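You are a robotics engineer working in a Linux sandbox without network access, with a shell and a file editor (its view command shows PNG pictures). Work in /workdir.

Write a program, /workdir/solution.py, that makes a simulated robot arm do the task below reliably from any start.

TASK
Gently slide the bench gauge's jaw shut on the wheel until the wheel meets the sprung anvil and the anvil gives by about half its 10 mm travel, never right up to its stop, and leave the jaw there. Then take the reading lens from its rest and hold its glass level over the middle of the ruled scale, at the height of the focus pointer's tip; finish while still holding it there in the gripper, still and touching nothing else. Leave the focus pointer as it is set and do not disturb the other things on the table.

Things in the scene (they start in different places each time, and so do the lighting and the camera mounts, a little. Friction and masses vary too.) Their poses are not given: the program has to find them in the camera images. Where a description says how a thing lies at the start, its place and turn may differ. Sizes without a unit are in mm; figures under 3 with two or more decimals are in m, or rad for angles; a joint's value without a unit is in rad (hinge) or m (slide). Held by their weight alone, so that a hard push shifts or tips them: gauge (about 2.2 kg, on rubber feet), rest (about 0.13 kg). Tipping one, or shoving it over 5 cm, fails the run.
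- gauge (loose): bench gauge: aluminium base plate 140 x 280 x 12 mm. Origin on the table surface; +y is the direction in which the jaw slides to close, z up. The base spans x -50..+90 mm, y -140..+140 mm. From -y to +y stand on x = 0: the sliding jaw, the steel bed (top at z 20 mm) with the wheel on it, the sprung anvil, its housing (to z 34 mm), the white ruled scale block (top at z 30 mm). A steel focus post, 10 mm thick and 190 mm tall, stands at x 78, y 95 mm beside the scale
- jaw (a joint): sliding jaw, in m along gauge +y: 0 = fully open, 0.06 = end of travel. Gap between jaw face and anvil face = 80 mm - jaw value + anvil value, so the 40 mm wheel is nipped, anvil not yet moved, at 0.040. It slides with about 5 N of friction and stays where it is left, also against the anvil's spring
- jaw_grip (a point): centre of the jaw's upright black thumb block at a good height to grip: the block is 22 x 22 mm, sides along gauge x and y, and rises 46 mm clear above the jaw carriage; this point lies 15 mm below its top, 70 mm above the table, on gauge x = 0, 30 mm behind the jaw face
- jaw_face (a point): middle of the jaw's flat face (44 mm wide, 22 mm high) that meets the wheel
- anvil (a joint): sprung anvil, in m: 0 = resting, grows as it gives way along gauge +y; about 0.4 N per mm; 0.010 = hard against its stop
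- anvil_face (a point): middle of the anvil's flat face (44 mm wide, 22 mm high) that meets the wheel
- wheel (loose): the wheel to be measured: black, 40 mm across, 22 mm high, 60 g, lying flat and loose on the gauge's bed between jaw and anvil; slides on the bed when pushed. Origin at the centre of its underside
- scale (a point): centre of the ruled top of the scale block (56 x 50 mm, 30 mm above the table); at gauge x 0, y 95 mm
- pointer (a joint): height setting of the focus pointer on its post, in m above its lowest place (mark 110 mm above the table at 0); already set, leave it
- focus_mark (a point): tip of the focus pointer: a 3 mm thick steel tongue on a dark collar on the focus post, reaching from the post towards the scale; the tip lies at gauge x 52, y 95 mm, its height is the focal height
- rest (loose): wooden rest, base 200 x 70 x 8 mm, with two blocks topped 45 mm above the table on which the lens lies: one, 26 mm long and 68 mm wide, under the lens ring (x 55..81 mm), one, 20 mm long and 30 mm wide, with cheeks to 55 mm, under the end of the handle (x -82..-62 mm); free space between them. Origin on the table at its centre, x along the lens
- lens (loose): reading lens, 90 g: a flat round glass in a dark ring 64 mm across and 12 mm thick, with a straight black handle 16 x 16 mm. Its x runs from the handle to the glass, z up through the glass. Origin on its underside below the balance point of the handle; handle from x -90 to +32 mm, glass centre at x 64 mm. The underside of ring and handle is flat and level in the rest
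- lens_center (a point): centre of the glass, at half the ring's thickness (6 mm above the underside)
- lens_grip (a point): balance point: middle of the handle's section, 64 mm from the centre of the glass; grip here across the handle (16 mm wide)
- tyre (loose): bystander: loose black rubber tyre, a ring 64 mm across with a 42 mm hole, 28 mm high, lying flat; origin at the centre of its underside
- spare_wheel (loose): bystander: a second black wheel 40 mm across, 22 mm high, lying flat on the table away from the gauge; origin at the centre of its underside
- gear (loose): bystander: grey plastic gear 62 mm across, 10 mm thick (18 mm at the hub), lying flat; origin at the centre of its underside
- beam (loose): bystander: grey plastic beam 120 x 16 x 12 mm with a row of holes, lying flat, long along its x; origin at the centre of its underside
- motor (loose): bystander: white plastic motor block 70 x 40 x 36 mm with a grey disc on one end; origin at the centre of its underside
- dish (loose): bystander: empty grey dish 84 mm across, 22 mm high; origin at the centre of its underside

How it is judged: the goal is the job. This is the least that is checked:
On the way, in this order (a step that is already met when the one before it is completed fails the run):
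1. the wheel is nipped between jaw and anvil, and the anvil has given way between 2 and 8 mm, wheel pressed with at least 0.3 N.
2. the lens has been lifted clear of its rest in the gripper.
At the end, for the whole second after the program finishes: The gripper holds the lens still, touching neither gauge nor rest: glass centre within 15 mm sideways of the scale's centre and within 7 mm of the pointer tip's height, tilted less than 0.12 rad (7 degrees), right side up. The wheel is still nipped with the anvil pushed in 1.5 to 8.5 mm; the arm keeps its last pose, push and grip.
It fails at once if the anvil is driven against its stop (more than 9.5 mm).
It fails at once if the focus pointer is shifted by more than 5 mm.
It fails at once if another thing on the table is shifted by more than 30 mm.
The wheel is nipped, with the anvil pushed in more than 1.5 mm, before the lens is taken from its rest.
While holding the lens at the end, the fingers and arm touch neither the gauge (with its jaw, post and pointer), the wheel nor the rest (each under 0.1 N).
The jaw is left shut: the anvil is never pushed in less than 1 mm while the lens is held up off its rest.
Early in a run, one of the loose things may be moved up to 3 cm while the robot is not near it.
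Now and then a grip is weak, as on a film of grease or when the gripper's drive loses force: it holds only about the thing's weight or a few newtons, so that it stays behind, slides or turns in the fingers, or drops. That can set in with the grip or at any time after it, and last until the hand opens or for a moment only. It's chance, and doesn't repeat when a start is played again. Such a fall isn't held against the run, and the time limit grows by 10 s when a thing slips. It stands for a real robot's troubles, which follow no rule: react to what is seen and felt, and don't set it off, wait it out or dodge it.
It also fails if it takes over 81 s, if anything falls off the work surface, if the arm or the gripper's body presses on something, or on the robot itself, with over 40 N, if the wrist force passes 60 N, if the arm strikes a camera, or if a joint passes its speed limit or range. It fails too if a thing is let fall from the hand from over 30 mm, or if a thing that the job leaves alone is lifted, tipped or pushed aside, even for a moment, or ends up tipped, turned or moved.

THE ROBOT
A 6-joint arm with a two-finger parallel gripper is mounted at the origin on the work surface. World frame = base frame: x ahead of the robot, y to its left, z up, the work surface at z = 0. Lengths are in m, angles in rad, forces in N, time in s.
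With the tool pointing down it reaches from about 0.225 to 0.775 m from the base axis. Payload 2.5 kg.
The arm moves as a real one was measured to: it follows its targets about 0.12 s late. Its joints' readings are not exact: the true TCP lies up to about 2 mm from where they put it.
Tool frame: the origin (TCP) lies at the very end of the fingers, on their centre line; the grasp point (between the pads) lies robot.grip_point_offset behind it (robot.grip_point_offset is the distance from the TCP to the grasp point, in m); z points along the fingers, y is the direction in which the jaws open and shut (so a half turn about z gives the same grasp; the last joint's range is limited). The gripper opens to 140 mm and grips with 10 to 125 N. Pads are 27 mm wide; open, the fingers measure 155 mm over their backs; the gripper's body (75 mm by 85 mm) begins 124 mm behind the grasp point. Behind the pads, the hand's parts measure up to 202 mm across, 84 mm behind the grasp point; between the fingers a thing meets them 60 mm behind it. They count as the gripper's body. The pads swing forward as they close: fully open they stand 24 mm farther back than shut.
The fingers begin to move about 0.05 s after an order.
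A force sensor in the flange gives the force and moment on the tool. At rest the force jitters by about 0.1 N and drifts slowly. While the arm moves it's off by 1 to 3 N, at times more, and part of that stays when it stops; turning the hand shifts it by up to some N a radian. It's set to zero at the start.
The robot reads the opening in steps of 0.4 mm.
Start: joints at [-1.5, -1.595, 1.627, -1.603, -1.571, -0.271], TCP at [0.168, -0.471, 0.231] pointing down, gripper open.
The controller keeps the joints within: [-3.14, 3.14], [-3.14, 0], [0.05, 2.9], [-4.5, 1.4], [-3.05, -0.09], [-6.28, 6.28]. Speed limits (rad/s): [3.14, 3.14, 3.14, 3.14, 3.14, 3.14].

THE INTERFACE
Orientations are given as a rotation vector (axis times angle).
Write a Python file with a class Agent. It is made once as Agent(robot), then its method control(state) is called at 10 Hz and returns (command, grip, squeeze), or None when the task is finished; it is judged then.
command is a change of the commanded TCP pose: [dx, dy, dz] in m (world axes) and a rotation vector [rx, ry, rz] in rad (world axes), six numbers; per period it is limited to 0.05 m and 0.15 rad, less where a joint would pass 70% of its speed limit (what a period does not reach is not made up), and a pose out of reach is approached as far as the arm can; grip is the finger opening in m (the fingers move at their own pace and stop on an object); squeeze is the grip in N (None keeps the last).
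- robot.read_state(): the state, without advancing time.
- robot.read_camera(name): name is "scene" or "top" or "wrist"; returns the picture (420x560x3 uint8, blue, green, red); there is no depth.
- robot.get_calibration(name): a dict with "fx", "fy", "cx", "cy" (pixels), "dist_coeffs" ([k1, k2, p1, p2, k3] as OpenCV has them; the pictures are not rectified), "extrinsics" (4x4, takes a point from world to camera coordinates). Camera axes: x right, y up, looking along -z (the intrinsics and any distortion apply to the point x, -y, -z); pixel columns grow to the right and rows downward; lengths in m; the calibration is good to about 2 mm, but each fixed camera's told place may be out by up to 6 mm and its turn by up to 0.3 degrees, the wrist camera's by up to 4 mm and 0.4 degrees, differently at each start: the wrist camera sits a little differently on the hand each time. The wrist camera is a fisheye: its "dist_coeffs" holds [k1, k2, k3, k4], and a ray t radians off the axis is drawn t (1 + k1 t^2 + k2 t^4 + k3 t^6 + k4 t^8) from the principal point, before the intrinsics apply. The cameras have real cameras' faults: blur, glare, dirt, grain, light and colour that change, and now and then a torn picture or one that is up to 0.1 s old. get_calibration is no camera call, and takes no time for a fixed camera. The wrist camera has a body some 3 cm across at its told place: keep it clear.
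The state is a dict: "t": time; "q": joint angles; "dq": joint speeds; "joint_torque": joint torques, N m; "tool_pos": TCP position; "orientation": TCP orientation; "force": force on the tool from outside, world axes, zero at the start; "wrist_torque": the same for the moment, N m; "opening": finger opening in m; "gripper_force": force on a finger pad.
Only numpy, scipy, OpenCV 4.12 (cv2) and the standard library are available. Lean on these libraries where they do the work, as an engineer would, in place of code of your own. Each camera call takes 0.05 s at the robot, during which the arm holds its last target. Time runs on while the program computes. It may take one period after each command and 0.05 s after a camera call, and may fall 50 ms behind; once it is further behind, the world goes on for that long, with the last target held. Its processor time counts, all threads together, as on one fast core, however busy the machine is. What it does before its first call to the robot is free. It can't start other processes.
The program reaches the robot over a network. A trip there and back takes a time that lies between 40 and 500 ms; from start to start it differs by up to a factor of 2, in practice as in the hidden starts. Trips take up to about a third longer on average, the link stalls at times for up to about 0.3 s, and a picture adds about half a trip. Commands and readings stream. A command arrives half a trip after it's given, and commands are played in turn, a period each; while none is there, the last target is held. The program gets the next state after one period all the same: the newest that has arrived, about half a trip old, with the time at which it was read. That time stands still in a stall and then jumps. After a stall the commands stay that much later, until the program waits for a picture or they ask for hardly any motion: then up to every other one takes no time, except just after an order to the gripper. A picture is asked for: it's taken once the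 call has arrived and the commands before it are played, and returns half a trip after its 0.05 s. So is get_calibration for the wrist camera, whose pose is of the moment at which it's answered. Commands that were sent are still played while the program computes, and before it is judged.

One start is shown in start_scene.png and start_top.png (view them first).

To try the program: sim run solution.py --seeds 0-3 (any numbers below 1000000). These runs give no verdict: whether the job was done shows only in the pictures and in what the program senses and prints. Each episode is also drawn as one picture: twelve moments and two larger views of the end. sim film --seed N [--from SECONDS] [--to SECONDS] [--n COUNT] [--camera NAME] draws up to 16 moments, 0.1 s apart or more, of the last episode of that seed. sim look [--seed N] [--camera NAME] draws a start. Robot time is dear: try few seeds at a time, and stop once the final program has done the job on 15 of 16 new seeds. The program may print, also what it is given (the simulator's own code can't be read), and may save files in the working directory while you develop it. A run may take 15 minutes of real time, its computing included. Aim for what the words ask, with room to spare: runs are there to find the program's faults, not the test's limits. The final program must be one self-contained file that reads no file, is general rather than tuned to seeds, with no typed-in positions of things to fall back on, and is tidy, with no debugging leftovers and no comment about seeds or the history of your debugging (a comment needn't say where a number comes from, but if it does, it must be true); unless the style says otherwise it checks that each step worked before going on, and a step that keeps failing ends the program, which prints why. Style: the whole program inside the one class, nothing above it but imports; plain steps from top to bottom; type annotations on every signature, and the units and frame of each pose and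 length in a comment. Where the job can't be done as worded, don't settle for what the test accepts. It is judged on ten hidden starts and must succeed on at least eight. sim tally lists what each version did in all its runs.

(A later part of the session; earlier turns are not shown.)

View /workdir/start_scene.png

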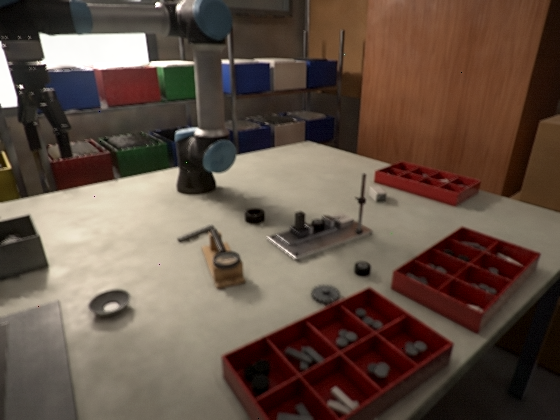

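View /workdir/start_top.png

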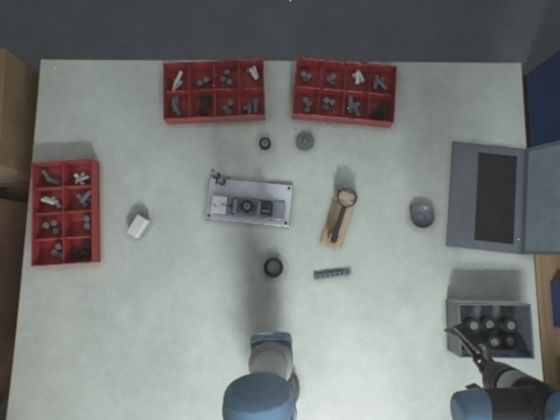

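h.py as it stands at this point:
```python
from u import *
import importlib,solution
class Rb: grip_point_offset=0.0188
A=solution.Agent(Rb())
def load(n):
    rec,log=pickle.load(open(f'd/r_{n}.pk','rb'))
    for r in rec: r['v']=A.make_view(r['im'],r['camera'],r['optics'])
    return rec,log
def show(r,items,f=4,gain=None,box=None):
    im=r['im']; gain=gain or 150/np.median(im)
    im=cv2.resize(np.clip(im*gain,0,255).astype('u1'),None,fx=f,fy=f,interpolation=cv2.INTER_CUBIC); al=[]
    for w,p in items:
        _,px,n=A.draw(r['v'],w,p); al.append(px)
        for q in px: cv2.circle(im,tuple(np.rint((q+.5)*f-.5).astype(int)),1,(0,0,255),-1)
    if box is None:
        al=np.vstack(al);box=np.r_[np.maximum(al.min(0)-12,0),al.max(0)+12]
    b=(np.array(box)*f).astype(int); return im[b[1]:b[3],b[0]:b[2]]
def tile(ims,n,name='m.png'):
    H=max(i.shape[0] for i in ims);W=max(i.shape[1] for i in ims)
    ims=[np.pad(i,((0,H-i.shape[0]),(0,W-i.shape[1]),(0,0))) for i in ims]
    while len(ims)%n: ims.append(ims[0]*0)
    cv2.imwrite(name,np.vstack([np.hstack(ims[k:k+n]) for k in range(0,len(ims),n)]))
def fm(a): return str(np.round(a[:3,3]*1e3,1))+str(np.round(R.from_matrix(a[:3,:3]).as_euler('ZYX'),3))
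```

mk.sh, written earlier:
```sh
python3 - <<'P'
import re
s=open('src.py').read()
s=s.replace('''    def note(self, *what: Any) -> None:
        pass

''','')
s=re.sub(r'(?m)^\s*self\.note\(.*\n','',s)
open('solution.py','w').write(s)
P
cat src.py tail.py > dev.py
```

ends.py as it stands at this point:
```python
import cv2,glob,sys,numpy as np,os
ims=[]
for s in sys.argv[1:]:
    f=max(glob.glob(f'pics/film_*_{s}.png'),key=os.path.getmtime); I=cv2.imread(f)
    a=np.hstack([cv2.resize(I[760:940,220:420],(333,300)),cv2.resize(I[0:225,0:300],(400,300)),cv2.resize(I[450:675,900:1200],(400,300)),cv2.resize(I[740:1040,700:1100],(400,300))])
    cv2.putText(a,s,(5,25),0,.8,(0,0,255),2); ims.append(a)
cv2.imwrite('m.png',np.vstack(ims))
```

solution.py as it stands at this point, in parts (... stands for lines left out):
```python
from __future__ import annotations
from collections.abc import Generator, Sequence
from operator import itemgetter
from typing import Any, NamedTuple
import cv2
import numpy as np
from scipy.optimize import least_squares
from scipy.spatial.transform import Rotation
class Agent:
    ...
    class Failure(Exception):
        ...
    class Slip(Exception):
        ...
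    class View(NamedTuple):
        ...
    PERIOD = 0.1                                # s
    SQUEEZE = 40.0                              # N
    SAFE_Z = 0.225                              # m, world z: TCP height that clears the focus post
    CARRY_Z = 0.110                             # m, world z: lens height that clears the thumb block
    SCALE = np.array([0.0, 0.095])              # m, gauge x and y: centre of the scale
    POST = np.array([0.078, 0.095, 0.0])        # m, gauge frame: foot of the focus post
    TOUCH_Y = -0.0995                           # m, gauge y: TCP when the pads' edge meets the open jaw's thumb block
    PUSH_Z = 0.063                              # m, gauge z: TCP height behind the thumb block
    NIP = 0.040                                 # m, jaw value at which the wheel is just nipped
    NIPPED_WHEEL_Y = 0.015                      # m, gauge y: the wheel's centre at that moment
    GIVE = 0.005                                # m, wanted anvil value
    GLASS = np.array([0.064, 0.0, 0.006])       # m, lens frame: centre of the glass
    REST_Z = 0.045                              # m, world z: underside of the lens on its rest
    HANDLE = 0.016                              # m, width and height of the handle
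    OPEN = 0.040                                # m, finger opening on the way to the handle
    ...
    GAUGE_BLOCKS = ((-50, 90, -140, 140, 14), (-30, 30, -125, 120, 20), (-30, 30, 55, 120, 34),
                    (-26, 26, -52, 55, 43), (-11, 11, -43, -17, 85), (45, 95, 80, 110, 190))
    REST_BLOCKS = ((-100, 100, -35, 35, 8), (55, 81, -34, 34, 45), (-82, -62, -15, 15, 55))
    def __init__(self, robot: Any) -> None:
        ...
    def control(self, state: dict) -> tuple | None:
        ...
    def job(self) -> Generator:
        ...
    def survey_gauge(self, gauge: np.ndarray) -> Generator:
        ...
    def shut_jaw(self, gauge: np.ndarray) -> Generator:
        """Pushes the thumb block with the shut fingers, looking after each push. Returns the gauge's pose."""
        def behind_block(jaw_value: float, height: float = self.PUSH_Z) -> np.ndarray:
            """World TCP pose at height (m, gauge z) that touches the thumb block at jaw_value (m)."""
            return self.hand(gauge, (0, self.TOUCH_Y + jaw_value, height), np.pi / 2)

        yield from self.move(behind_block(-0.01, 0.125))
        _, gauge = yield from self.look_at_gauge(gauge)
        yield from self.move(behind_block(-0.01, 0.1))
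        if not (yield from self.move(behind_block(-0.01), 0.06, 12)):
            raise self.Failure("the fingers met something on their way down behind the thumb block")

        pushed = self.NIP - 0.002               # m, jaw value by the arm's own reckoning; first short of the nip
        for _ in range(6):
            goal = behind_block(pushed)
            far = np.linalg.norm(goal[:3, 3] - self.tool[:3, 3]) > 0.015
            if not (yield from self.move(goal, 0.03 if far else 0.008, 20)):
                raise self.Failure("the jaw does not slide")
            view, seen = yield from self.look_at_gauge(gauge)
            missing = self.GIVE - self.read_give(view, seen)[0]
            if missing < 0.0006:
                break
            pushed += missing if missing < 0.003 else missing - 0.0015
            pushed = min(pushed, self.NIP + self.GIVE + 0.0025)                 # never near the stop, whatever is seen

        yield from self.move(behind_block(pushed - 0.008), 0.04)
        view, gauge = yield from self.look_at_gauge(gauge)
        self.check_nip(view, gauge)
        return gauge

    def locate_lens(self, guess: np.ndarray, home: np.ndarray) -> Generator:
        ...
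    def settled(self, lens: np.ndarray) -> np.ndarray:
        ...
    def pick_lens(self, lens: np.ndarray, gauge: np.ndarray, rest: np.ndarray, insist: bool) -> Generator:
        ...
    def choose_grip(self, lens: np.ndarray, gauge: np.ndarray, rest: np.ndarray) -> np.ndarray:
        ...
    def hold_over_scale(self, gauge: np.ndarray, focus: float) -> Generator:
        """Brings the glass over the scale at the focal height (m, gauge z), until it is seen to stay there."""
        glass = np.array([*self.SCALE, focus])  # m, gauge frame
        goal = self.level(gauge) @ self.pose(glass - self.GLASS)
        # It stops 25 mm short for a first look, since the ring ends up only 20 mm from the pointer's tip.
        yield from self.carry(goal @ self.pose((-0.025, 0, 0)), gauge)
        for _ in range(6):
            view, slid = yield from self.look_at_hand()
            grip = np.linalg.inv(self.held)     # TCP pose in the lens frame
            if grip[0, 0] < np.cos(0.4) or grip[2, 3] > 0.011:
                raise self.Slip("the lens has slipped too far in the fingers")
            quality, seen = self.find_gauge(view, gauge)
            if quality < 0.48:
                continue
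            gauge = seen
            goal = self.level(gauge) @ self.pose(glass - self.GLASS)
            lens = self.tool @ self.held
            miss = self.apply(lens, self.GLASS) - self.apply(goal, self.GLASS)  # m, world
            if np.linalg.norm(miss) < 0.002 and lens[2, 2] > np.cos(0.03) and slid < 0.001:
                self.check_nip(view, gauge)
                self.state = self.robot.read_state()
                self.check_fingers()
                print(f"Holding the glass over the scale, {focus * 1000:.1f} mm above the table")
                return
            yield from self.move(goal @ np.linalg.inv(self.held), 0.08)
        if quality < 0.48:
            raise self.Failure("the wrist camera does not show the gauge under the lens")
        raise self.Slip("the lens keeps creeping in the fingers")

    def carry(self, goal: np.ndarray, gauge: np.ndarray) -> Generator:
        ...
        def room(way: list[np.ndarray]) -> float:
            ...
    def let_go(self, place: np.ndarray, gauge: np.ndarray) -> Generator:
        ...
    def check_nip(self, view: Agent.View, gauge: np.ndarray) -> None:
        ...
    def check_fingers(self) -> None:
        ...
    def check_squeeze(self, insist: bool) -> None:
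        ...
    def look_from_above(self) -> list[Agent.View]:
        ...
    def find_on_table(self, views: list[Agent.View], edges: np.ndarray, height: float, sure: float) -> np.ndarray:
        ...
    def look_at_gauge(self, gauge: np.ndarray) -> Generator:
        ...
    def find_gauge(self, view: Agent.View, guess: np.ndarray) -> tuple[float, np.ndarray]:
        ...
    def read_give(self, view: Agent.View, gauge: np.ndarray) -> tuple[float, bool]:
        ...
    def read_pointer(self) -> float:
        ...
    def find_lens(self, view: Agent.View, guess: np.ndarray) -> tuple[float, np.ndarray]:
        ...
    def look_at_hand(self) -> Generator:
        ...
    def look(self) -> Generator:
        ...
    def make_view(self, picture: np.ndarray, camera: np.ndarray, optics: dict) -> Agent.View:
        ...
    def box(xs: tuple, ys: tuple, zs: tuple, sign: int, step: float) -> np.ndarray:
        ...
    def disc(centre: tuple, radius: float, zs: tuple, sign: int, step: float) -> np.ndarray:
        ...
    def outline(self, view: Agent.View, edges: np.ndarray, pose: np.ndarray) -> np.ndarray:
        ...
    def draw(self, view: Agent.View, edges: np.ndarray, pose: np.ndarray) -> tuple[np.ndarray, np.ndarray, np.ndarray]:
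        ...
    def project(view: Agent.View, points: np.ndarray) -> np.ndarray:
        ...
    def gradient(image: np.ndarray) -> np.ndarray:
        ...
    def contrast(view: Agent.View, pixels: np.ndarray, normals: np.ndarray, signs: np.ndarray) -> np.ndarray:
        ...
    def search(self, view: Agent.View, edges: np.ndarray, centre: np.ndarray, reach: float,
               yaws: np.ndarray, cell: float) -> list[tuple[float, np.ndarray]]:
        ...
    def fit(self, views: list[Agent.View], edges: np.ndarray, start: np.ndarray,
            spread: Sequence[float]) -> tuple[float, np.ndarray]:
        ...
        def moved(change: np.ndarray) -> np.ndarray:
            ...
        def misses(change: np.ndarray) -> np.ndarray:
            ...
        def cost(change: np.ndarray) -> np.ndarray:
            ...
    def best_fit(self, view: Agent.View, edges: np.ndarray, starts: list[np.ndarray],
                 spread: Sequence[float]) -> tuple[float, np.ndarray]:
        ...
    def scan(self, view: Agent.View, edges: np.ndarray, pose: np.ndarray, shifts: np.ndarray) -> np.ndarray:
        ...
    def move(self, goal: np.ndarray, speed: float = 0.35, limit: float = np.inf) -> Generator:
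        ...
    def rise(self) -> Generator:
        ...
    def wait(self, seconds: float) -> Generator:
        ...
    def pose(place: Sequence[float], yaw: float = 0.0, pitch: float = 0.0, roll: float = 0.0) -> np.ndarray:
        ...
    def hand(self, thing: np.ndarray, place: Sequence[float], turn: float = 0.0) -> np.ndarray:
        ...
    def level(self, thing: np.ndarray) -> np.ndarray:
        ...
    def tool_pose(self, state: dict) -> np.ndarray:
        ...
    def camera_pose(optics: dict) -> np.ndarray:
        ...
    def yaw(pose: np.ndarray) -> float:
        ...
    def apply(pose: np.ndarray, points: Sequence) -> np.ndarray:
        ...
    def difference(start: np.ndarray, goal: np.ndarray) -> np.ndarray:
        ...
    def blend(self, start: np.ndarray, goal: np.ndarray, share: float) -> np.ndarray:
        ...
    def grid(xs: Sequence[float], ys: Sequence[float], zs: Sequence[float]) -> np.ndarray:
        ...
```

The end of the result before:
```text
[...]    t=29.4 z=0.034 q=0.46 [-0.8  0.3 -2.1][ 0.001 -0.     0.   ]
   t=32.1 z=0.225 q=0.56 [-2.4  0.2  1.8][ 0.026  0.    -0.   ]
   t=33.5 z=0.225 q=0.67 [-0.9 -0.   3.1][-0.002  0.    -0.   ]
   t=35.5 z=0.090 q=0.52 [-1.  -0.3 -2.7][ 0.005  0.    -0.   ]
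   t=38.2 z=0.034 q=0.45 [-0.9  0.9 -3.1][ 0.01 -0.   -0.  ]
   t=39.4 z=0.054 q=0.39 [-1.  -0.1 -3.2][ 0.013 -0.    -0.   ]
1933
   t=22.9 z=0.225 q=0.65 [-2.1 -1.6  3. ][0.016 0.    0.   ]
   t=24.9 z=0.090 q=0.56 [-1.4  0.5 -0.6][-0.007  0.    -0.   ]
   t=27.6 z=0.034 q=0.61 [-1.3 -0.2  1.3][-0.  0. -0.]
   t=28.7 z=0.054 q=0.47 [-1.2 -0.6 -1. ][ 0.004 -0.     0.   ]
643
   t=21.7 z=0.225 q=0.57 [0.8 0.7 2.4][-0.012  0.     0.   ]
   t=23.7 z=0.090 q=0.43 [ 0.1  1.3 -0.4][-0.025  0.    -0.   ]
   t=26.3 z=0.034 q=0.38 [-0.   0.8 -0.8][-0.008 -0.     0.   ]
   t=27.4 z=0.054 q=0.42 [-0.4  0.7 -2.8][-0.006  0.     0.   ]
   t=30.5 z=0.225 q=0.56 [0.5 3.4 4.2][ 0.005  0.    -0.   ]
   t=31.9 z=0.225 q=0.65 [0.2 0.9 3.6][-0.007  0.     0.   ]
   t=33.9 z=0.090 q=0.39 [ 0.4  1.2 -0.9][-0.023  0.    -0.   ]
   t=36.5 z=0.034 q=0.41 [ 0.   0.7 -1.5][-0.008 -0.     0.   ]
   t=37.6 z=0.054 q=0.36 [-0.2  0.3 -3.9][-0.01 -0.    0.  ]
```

```bash
cd /workdir; for s in 24 105; do sim film --seed $s --n 2 --camera top; done; python3 -c "
import cv2,glob
for f in sorted(glob.glob('pics/part_*')): print(f,cv2.imread(f).shape)"
```

```text
picture: /workdir/pics/part_1_24.png
picture: /workdir/pics/part_2_105.png
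pics/part_0_24.png (900, 1200, 3)
pics/part_1_24.png (450, 1200, 3)
pics/part_2_105.png (450, 1200, 3)
```

```bash
cd /workdir; python3 -c "
import cv2,numpy as np
o=[]
for f in ('pics/part_1_24.png','pics/part_2_105.png'):
    I=cv2.imread(f);a,b=[cv2.GaussianBlur(cv2.cvtColor(x,6).astype('f4'),(0,0),.7) for x in (I[:,:600],I[:,600:])]
    d=np.log((a+5)/(b+5));d-=cv2.medianBlur(np.clip(d*100+128,0,255).astype('u1'),31)/100-1.28
    D=cv2.cvtColor(np.clip(128+d*500,0,255).astype('u1'),8)
    o.append(cv2.resize(np.hstack([I[90:340,100:500],D[90:340,100:500]]),None,fx=2.2,fy=2.2))
cv2.imwrite('m.png',np.vstack(o))"
```

View /workdir/m.png

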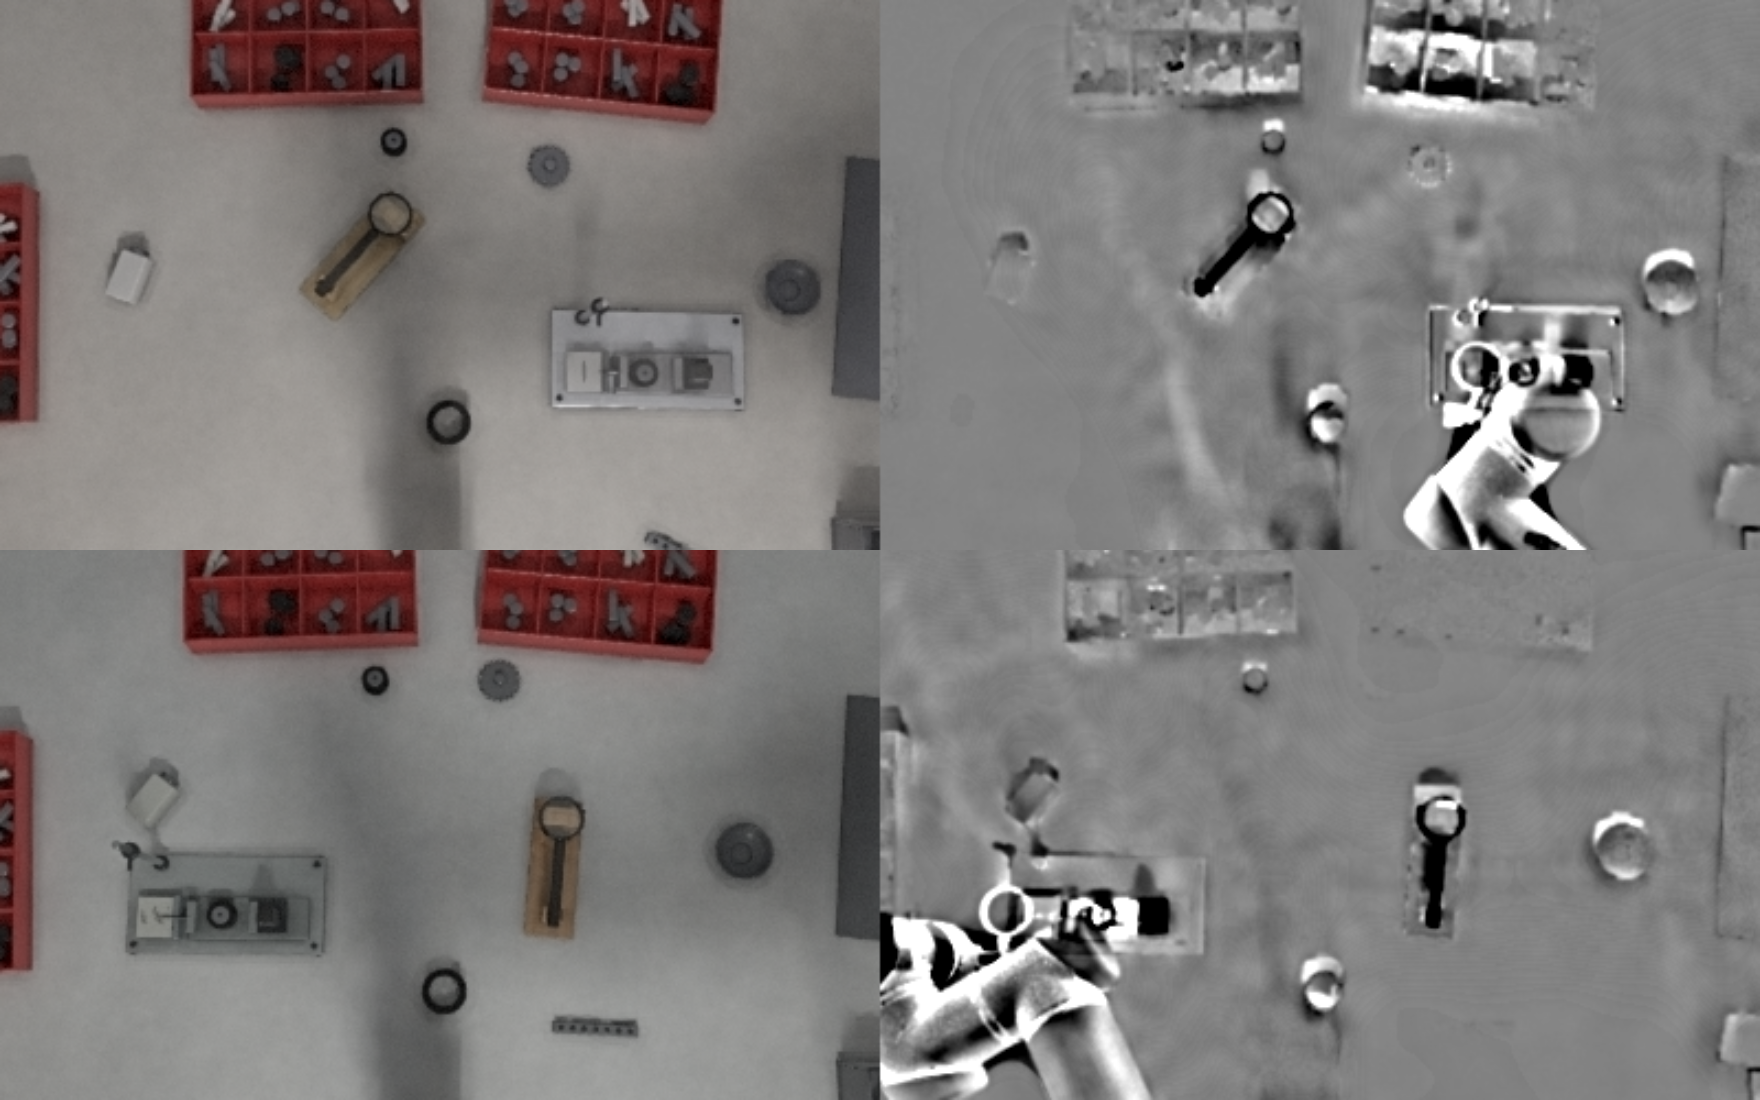

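```bash
cd /workdir; python3 -c "
from h import *
for n,g in ((3692,(.48,-.285,.01)),(95085,(.514,-.292,.22))):
  rec,log=load(n); g0=A.pose((*g[:2],0),g[2]); W=[r for r in rec if len(r['v'].distortion)==4]
  for r in W[2:9]:
    q,h=A.find_gauge(r['v'],g0); print(n,round(r['state']['t'],1),round(q,2),fm(np.linalg.inv(g0)@h),'tcp %.1f give %.1f'%(1e3*(ap(np.linalg.inv(g0),r['tool'][:3,3])[1]+.0995),1e3*A.read_give(r['v'],h)[0]),r['state']['force'].round(1))
"; grep -n -i "note\|seed\|debug" solution.py; sed -n '440,$p' solution.py | grep -c def
```

```text
3692 8.5 0.94 [-1.8 -2.3 -0.5][0.003 0.    0.001] tcp -12.9 give -4.4 [ 2.2 -0.7 -0. ]
3692 12.9 0.8 [-1.6 -2.3 -0.7][ 0.002 -0.     0.001] tcp 35.6 give -2.7 [ 5.2 -6.5 -3.7]
3692 14.8 0.79 [-1.7 -1.5 -0.7][ 0.001 -0.     0.001] tcp 41.5 give 2.4 [ 4.4 -7.1 -3.8]
3692 16.1 0.77 [-1.8 -0.5 -0.6][-0.    -0.001  0.001] tcp 44.1 give 3.8 [ 3.3 -7.7 -3.6]
3692 17.1 0.77 [-1.9  0.  -0.5][-0.001 -0.     0.001] tcp 45.4 give 4.6 [ 2.9 -8.  -3.7]
3692 18.2 0.78 [-1.9 -0.2 -0.6][-0. -0.  0.] tcp 37.4 give 4.7 [ 2.8 -0.5 -0.2]
3692 23.2 0.9 [ 4.1  1.3 -2.8][ 0.    -0.001 -0.   ] tcp 520.0 give 4.5 [ 0.1 -0.6  0.1]
95085 8.0 0.87 [-0.5 -1.1  0.8][ 0.004 -0.001 -0.001] tcp -18.9 give -8.9 [ 0.   1.  -0.7]
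95085 12.8 0.74 [ 0.2 -0.7  0.2][ 0.007 -0.002 -0.   ] tcp 37.0 give -2.2 [ 3.6 -4.  -3.4]
95085 14.6 0.75 [-0.1 -0.4  0.3][ 0.004 -0.002 -0.   ] tcp 42.6 give 3.1 [ 3.7 -4.9 -4.3]
95085 15.6 0.73 [-0.2  0.5  0.2][ 0.003 -0.002 -0.001] tcp 44.5 give 3.9 [ 2.9 -6.  -3.8]
95085 16.5 0.73 [-0.1  0.6  0.2][ 0.004 -0.002  0.   ] tcp 45.6 give 4.9 [ 2.8 -6.2 -3.7]
95085 17.6 0.72 [-0.2  0.3  0.4][ 0.005 -0.002 -0.001] tcp 37.6 give 5.0 [ 0.2  1.2 -0.1]
95085 21.6 0.85 [ 4.5  3.1 -1.2][0.003 0.    0.001] tcp 557.7 give 5.1 [ 0.6 -0.  -0.2]
29
```

```bash
cd /workdir; python3 - <<'E'
s=open('src.py').read()
a='''            view, seen = yield from self.look_at_gauge(gauge)
            missing = self.GIVE - self.read_give(view, seen)[0]
'''
b='''            view, gauge = yield from self.look_at_gauge(gauge)                  # it can creep on its feet
            pushed = self.apply(np.linalg.inv(gauge), self.tool[:3, 3])[1] - self.TOUCH_Y
            missing = self.GIVE - self.read_give(view, gauge)[0]                # m
'''
assert a in s
open('src.py','w').write(s.replace(a,b))
E
sh mk.sh; sim run solution.py --seeds 24 | grep -v drawn;  sim run solution.py --seeds 200-204 | grep -v drawn
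```

```text
seed 24: ran (38.58 s, 2.65 s of it while the program computed)
  peaks (forces smoothed over 0.04 s; joint_speed as a share of its limit): {'wrist_N': 8.07, 'joint_speed': 0.48}
  printed:
    The anvil has given 4.2 mm
    The anvil has given 4.4 mm
    Holding the glass over the scale, 145.8 mm above the table
1 run
seed 200: ran (44.62 s, 2.38 s of it while the program computed)
  peaks (forces smoothed over 0.04 s; joint_speed as a share of its limit): {'wrist_N': 10.53, 'joint_speed': 0.36}
  printed:
    The anvil has given 5.1 mm
    Slip: the squeeze has faded
    The anvil has given 5.1 mm
    Holding the glass over the scale, 128.3 mm above the table
seed 201: ran (37.05 s, 2.16 s of it while the program computed)
  peaks (forces smoothed over 0.04 s; joint_speed as a share of its limit): {'wrist_N': 7.93, 'joint_speed': 0.35}
  printed:
    The anvil has given 5.0 mm
    The anvil has given 5.4 mm
    Holding the glass over the scale, 135.5 mm above the table
seed 202: ran (45.68 s, 2.25 s of it while the program computed)
  peaks (forces smoothed over 0.04 s; joint_speed as a share of its limit): {'wrist_N': 7.2, 'joint_speed': 0.35}
  printed:
    The anvil has given 4.9 mm
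    Slip: the squeeze has faded
    The anvil has given 5.0 mm
    Holding the glass over the scale, 126.0 mm above the table
seed 203: ran (36.55 s, 2.49 s of it while the program computed)
  peaks (forces smoothed over 0.04 s; joint_speed as a share of its limit): {'wrist_N': 9.48, 'joint_speed': 0.36}
  printed:
    The anvil has given 4.9 mm
    The anvil has given 4.7 mm
    Holding the glass over the scale, 119.5 mm above the table
seed 204: ran (37.59 s, 2.02 s of it while the program computed)
  peaks (forces smoothed over 0.04 s; joint_speed as a share of its limit): {'wrist_N': 11.54, 'joint_speed': 0.36}
  printed:
    The anvil has given 5.4 mm
    The anvil has given 5.1 mm
    Holding the glass over the scale, 132.5 mm above the table
5 run
```

```bash
cd /workdir; sim run solution.py --seeds 205-210 | grep -v drawn
```

```text
seed 205: ran (36.03 s, 2.17 s of it while the program computed)
  peaks (forces smoothed over 0.04 s; joint_speed as a share of its limit): {'wrist_N': 8.01, 'joint_speed': 0.36}
  printed:
    The anvil has given 4.8 mm
    The anvil has given 5.0 mm
    Holding the glass over the scale, 154.5 mm above the table
seed 206: ran (36.3 s, 2.23 s of it while the program computed)
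  peaks (forces smoothed over 0.04 s; joint_speed as a share of its limit): {'wrist_N': 7.61, 'joint_speed': 0.35}
  printed:
    The anvil has given 4.9 mm
    The anvil has given 4.8 mm
    Holding the glass over the scale, 150.0 mm above the table
seed 207: ran (35.97 s, 2.12 s of it while the program computed)
  peaks (forces smoothed over 0.04 s; joint_speed as a share of its limit): {'wrist_N': 10.59, 'joint_speed': 0.35}
  printed:
    The anvil has given 4.8 mm
    The anvil has given 4.7 mm
    Holding the glass over the scale, 134.5 mm above the table
seed 208: ran (44.98 s, 1.96 s of it while the program computed)
  peaks (forces smoothed over 0.04 s; joint_speed as a share of its limit): {'wrist_N': 8.0, 'joint_speed': 0.35}
  printed:
    The anvil has given 4.9 mm
    Slip: the squeeze has faded
    The anvil has given 4.8 mm
    Holding the glass over the scale, 140.0 mm above the table
seed 209: ran (33.5 s, 1.97 s of it while the program computed)
  peaks (forces smoothed over 0.04 s; joint_speed as a share of its limit): {'wrist_N': 10.94, 'joint_speed': 0.48}
  printed:
    The anvil has given 4.9 mm
    The anvil has given 5.4 mm
    Holding the glass over the scale, 151.0 mm above the table
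seed 210: ran (33.38 s, 1.93 s of it while the program computed)
  peaks (forces smoothed over 0.04 s; joint_speed as a share of its limit): {'wrist_N': 7.47, 'joint_speed': 0.44}
  printed:
    The anvil has given 4.8 mm
    The anvil has given 5.1 mm
    Holding the glass over the scale, 125.3 mm above the table
6 run
```

```bash
cd /workdir; sim run solution.py --seeds 211-215 | grep -v drawn; sim tally | tail -2; python3 - <<'E'
import cv2,glob,os,numpy as np
ims=[]
for s in range(200,216):
    I=cv2.imread(max(glob.glob(f'pics/film_*_{s}.png'),key=os.path.getmtime))
    a=np.hstack([cv2.resize(I[770:930,240:410],(255,240)),cv2.resize(I[490:640,990:1160],(255,240))]); cv2.putText(a,str(s),(5,22),0,.7,(0,0,255),2); ims.append(a)
cv2.imwrite('m.png',np.vstack([np.hstack(ims[k:k+4]) for k in range(0,16,4)]))
E
```

View /workdir/m.png

```text
seed 211: ran (36.79 s, 2.28 s of it while the program computed)
  peaks (forces smoothed over 0.04 s; joint_speed as a share of its limit): {'wrist_N': 11.24, 'joint_speed': 0.35}
  printed:
    The anvil has given 5.0 mm
    The anvil has given 5.0 mm
    Holding the glass over the scale, 144.0 mm above the table
seed 212: ran (33.72 s, 1.93 s of it while the program computed)
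  peaks (forces smoothed over 0.04 s; joint_speed as a share of its limit): {'wrist_N': 8.11, 'joint_speed': 0.42}
  printed:
    The anvil has given 5.4 mm
    The anvil has given 5.5 mm
    Holding the glass over the scale, 151.5 mm above the table
seed 213: ran (37.14 s, 2.77 s of it while the program computed)
  peaks (forces smoothed over 0.04 s; joint_speed as a share of its limit): {'wrist_N': 8.33, 'joint_speed': 0.44}
  printed:
    The anvil has given 3.8 mm
    The anvil has given 3.9 mm
    Holding the glass over the scale, 159.0 mm above the table
seed 214: ran (37.68 s, 2.13 s of it while the program computed)
  peaks (forces smoothed over 0.04 s; joint_speed as a share of its limit): {'wrist_N': 8.77, 'joint_speed': 0.35}
  printed:
    The anvil has given 4.5 mm
    The anvil has given 4.6 mm
    Holding the glass over the scale, 149.3 mm above the table
seed 215: ran (37.72 s, 2.48 s of it while the program computed)
  peaks (forces smoothed over 0.04 s; joint_speed as a share of its limit): {'wrist_N': 9.19, 'joint_speed': 0.35}
  printed:
    The anvil has given 4.7 mm
    The anvil has given 4.2 mm
    Holding the glass over the scale, 126.3 mm above the table
5 run
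version 10, solution.py: 16 runs, on seeds 100-115; peak wrist force 9 N, highest fall 0 mm, largest shift of a thing to be left alone 2 mm
version 11, solution.py as it stands: 17 runs, on seeds 24,200-215; peak wrist force 12 N, highest fall 0 mm, largest shift of a thing to be left alone 7 mm
```

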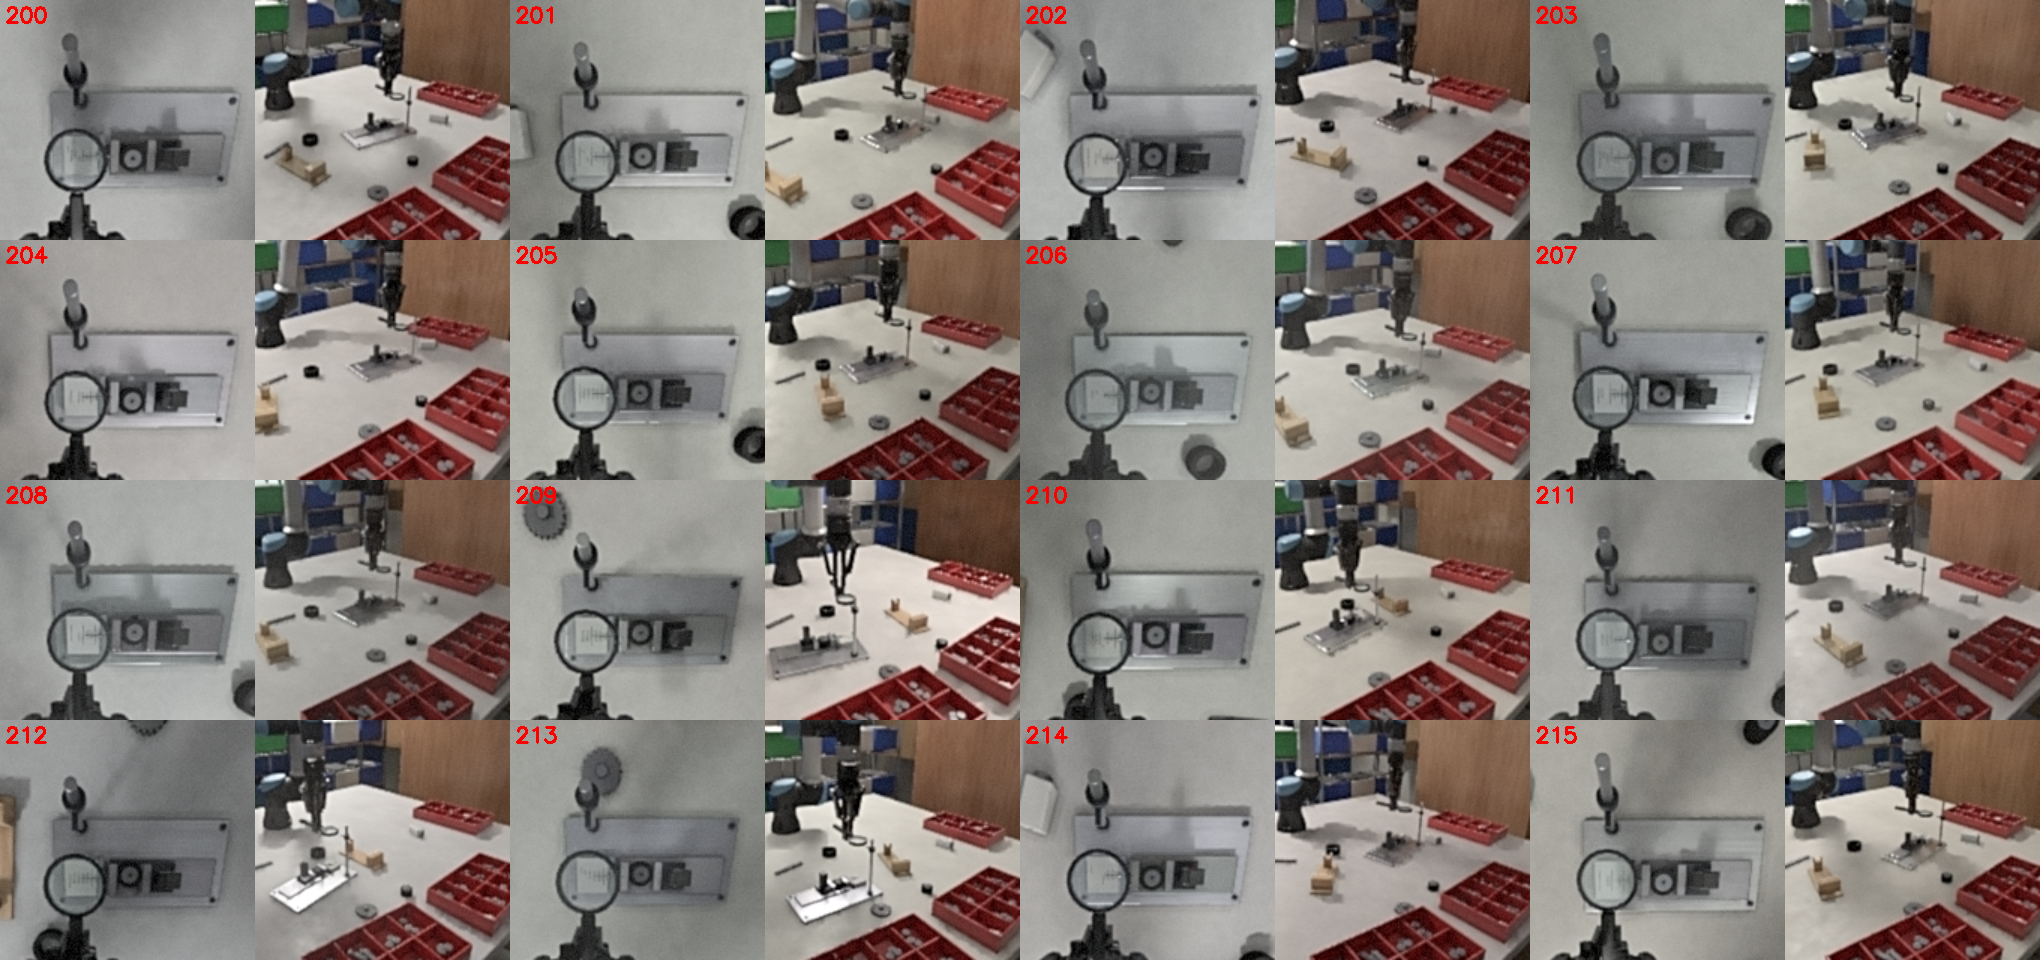

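```bash
cd /workdir; cp solution.py v11.py; python3 - <<'E'
s=open('src.py').read()
def rep(a,b):
    global s
    assert a in s,a
    s=s.replace(a,b)
rep("    PUSH_Z = 0.063                              # m, gauge z: TCP height behind the thumb block\n","    PUSH_Z = 0.072                              # m, gauge z: TCP height at the start of the push\n")
rep("height: float = self.PUSH_Z)","height: float)")
rep("behind_block(-0.01), 0.06","behind_block(-0.01, self.PUSH_Z), 0.06")
rep('''        pushed = self.NIP - 0.002 ''','''        # Each push also sinks a little, so that the pads' friction presses the gauge onto its feet.
        pushed = self.NIP - 0.002 ''')
rep('''        for _ in range(6):
            goal = behind_block(pushed)
''','''        for height in self.PUSH_Z - 0.006 - 0.002 * np.arange(6):               # m, gauge z
            goal = behind_block(pushed, height)
''')
rep("behind_block(pushed - 0.008)","behind_block(pushed - 0.008, height)")
rep('''            missing = self.GIVE - self.read_give''','''            self.note("push", gauge, pushed, self.state["force"] @ gauge[:3, :3])
            missing = self.GIVE - self.read_give''')
open('src.py','w').write(s)
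E
sh mk.sh; for s in 213 24; do sim run dev.py --seeds $s | grep -E "seed|push|read|anvil|Hold|Slip|Stop|peaks"; done; sim tally | tail -1
```

```text
seed 213: ran (43.14 s, 2.18 s of it while the program computed)
  peaks (forces smoothed over 0.04 s; joint_speed as a share of its limit): {'wrist_N': 10.45, 'joint_speed': 0.45}
    12.4 push [ 622.4 -135.2   -0.7][-0.061 -0.     0.   ] 0.038 [ 4.5173 -8.8493  5.0265]
    12.4 read -0.0026 [-0.0027 -0.0025 -0.012 ] [0.5304 0.6179 0.6362] 0.6362
    14.5 push [ 622.1 -135.2   -0.4][-0.065  0.001 -0.   ] 0.0441 [  4.9241 -10.0384   6.1183]
    14.5 read 0.0032 [0.0027 0.0034 0.0034] [0.4799 0.6474 0.6873] 0.0113
    15.8 push [ 622.6 -135.2   -0.6][-0.06   0.    -0.001] 0.0458 [  5.0548 -11.2128   7.6455]
    15.8 read 0.005 [0.0046 0.005  0.0051] [0.5242 0.6483 0.6952] 0.0167
    16.9 read 0.0048 [0.0044 0.005  0.005 ] [0.5164 0.6684 0.6864] 0.0497
    The anvil has given 4.8 mm
    Slip: the squeeze has faded
    41.6 read 0.005 [0.0049 0.0047 0.0052] [0.5874 0.7123 0.6406] 0.0247
    The anvil has given 5.0 mm
    Holding the glass over the scale, 159.0 mm above the table
seed 213 drawn, picture: /workdir/pics/film_52_213.png
seed 24: ran (36.37 s, 2.43 s of it while the program computed)
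  peaks (forces smoothed over 0.04 s; joint_speed as a share of its limit): {'wrist_N': 10.02, 'joint_speed': 0.48}
    12.1 push [ 478.4 -287.2   -0.7][0.012 0.    0.001] 0.0378 [ 2.8815 -6.3477  5.5111]
    12.1 read -0.0033 [-0.0033 -0.0033 -0.012 ] [0.5757 0.6165 0.5844] 0.5844
    14.3 push [ 478.5 -287.2   -0.5][ 0.013 -0.     0.001] 0.0446 [ 2.302  -7.9148  7.0058]
    14.3 read 0.0033 [0.0029 0.0034 0.0033] [0.5621 0.5828 0.6226] 0.0811
    15.5 push [ 478.4 -287.2   -0.5][0.012 0.    0.001] 0.0463 [ 2.8735 -8.0391  7.0428]
    15.5 read 0.0049 [0.0047 0.0049 0.0049] [0.5602 0.5847 0.6082] 0.0476
    16.7 read 0.0049 [0.0047 0.0049 0.0049] [0.586  0.6125 0.6378] 0.0633
    The anvil has given 4.9 mm
    34.8 read 0.005 [0.0053 0.0048 0.0051] [0.5791 0.6697 0.6607] 0.0566
    The anvil has given 5.0 mm
    Holding the glass over the scale, 145.8 mm above the table
seed 24 drawn, picture: /workdir/pics/film_53_24.png
The program as it stands hasn't run.
```

```bash
cd /workdir; sim run solution.py --seeds 300-307 | grep -vE "drawn|printed" | cut -c1-120; sim tally | tail -2
```

```text
seed 300: ran (33.32 s, 2.13 s of it while the program computed)
  peaks (forces smoothed over 0.04 s; joint_speed as a share of its limit): {'wrist_N': 10.07, 'joint_speed': 0.49}
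    The anvil has given 5.0 mm
    The anvil has given 5.1 mm
    Holding the glass over the scale, 125.3 mm above the table
seed 301: ran (36.64 s, 2.23 s of it while the program computed)
  peaks (forces smoothed over 0.04 s; joint_speed as a share of its limit): {'wrist_N': 10.25, 'joint_speed': 0.47}
    The anvil has given 4.8 mm
    The anvil has given 5.0 mm
    Holding the glass over the scale, 125.3 mm above the table
seed 302: ran (33.61 s, 2.28 s of it while the program computed)
  peaks (forces smoothed over 0.04 s; joint_speed as a share of its limit): {'wrist_N': 10.53, 'joint_speed': 0.51}
    The anvil has given 5.0 mm
    The anvil has given 4.9 mm
    Holding the glass over the scale, 116.0 mm above the table
seed 303: ran (34.0 s, 2.14 s of it while the program computed)
  peaks (forces smoothed over 0.04 s; joint_speed as a share of its limit): {'wrist_N': 10.64, 'joint_speed': 0.51}
    The anvil has given 5.1 mm
    The anvil has given 5.3 mm
    Holding the glass over the scale, 127.5 mm above the table
seed 304: ran (38.08 s, 2.58 s of it while the program computed)
  peaks (forces smoothed over 0.04 s; joint_speed as a share of its limit): {'wrist_N': 11.49, 'joint_speed': 0.35}
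    The anvil has given 5.2 mm
    The anvil has given 5.1 mm
    Holding the glass over the scale, 123.5 mm above the table
seed 305: ran (34.55 s, 2.52 s of it while the program computed)
  peaks (forces smoothed over 0.04 s; joint_speed as a share of its limit): {'wrist_N': 10.08, 'joint_speed': 0.46}
    The anvil has given 4.8 mm
    The anvil has given 5.1 mm
    Holding the glass over the scale, 142.0 mm above the table
seed 306: ran (35.52 s, 2.1 s of it while the program computed)
  peaks (forces smoothed over 0.04 s; joint_speed as a share of its limit): {'wrist_N': 10.81, 'joint_speed': 0.44}
    The anvil has given 4.8 mm
    The anvil has given 5.1 mm
    Holding the glass over the scale, 121.0 mm above the table
seed 307: ran (35.74 s, 2.17 s of it while the program computed)
  peaks (forces smoothed over 0.04 s; joint_speed as a share of its limit): {'wrist_N': 11.13, 'joint_speed': 0.35}
    The anvil has given 5.0 mm
    The anvil has given 5.2 mm
    Holding the glass over the scale, 139.8 mm above the table
8 run
version 12, dev.py: 2 runs, on seeds 24,213; peak wrist force 10 N, highest fall 0 mm, largest shift of a thing to be left alone 0 mm
version 13, solution.py as it stands: 8 runs, on seeds 300-307; peak wrist force 12 N, highest fall 0 mm, largest shift of a thing to be left alone 0 mm
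```

```bash
cd /workdir; sim run solution.py --seeds 308-315 | grep -vE "drawn|printed" | cut -c1-120; sim tally | tail -1; python3 - <<'E'
import cv2,glob,os,numpy as np,ast
ims=[]
for s in range(300,316):
    I=cv2.imread(max(glob.glob(f'pics/film_*_{s}.png'),key=os.path.getmtime))
    a=np.hstack([cv2.resize(I[770:930,240:410],(255,240)),cv2.resize(I[490:640,990:1160],(255,240))]); cv2.putText(a,str(s),(5,22),0,.7,(0,0,255),2); ims.append(a)
cv2.imwrite('m.png',np.vstack([np.hstack(ims[k:k+4]) for k in range(0,16,4)]))
t=ast.parse(open('solution.py').read()); print([type(n).__name__ for n in t.body])
print([f.name for f in ast.walk(t) if isinstance(f,ast.FunctionDef) and (f.returns is None or any(a.annotation is None and a.arg!='self' for a in f.args.args))], any(isinstance(n,ast.Lambda) for n in ast.walk(t)))
E
grep -ciE "note|seed|debug|open\(" solution.py
```

View /workdir/m.png

```text
seed 308: ran (34.78 s, 2.23 s of it while the program computed)
  peaks (forces smoothed over 0.04 s; joint_speed as a share of its limit): {'wrist_N': 11.02, 'joint_speed': 0.43}
    The anvil has given 4.9 mm
    The anvil has given 5.4 mm
    Holding the glass over the scale, 148.8 mm above the table
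seed 309: ran (35.81 s, 2.01 s of it while the program computed)
  peaks (forces smoothed over 0.04 s; joint_speed as a share of its limit): {'wrist_N': 10.61, 'joint_speed': 0.35}
    The anvil has given 5.0 mm
    The anvil has given 4.6 mm
    Holding the glass over the scale, 125.3 mm above the table
seed 310: ran (45.62 s, 2.16 s of it while the program computed)
  peaks (forces smoothed over 0.04 s; joint_speed as a share of its limit): {'wrist_N': 11.15, 'joint_speed': 0.35}
    The anvil has given 5.0 mm
    Slip: the squeeze has faded
    The anvil has given 5.0 mm
    Holding the glass over the scale, 123.3 mm above the table
seed 311: ran (44.9 s, 1.94 s of it while the program computed)
  peaks (forces smoothed over 0.04 s; joint_speed as a share of its limit): {'wrist_N': 11.23, 'joint_speed': 0.35}
    The anvil has given 5.0 mm
    Slip: the squeeze has faded
    The anvil has given 5.0 mm
    Holding the glass over the scale, 141.5 mm above the table
seed 312: ran (36.41 s, 2.09 s of it while the program computed)
  peaks (forces smoothed over 0.04 s; joint_speed as a share of its limit): {'wrist_N': 10.43, 'joint_speed': 0.36}
    The anvil has given 4.9 mm
    The anvil has given 5.1 mm
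    Holding the glass over the scale, 117.5 mm above the table
seed 313: ran (36.52 s, 2.13 s of it while the program computed)
  peaks (forces smoothed over 0.04 s; joint_speed as a share of its limit): {'wrist_N': 11.0, 'joint_speed': 0.36}
    The anvil has given 4.9 mm
    The anvil has given 5.2 mm
    Holding the glass over the scale, 149.3 mm above the table
seed 314: ran (34.98 s, 2.23 s of it while the program computed)
  peaks (forces smoothed over 0.04 s; joint_speed as a share of its limit): {'wrist_N': 10.83, 'joint_speed': 0.43}
    The anvil has given 4.8 mm
    The anvil has given 5.0 mm
    Holding the glass over the scale, 127.5 mm above the table
seed 315: ran (35.59 s, 2.22 s of it while the program computed)
  peaks (forces smoothed over 0.04 s; joint_speed as a share of its limit): {'wrist_N': 10.12, 'joint_speed': 0.35}
    The anvil has given 4.9 mm
    The anvil has given 4.6 mm
    Holding the glass over the scale, 121.8 mm above the table
8 run
version 13, solution.py as it stands: 16 runs, on seeds 300-315; peak wrist force 12 N, highest fall 0 mm, largest shift of a thing to be left alone 0 mm
['ImportFrom', 'ImportFrom', 'ImportFrom', 'ImportFrom', 'Import', 'Import', 'ImportFrom', 'ImportFrom', 'ClassDef']
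[] False
0
```

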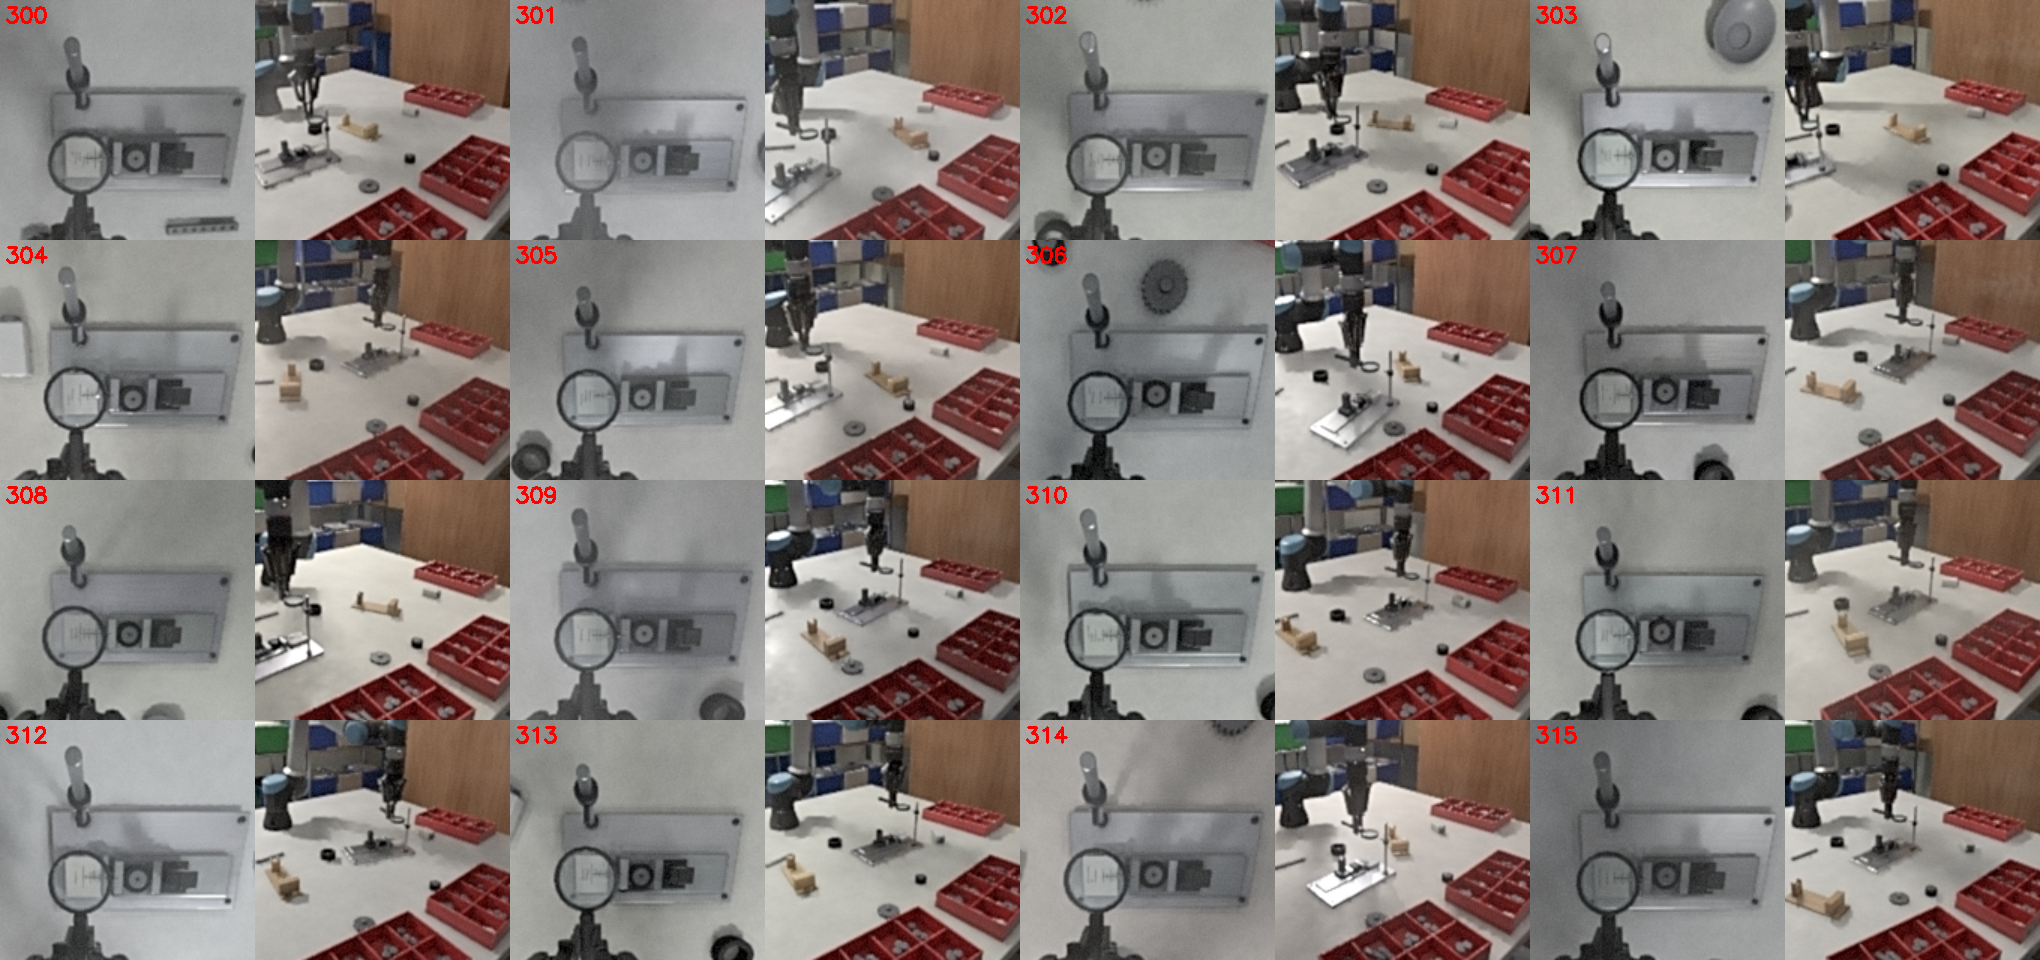

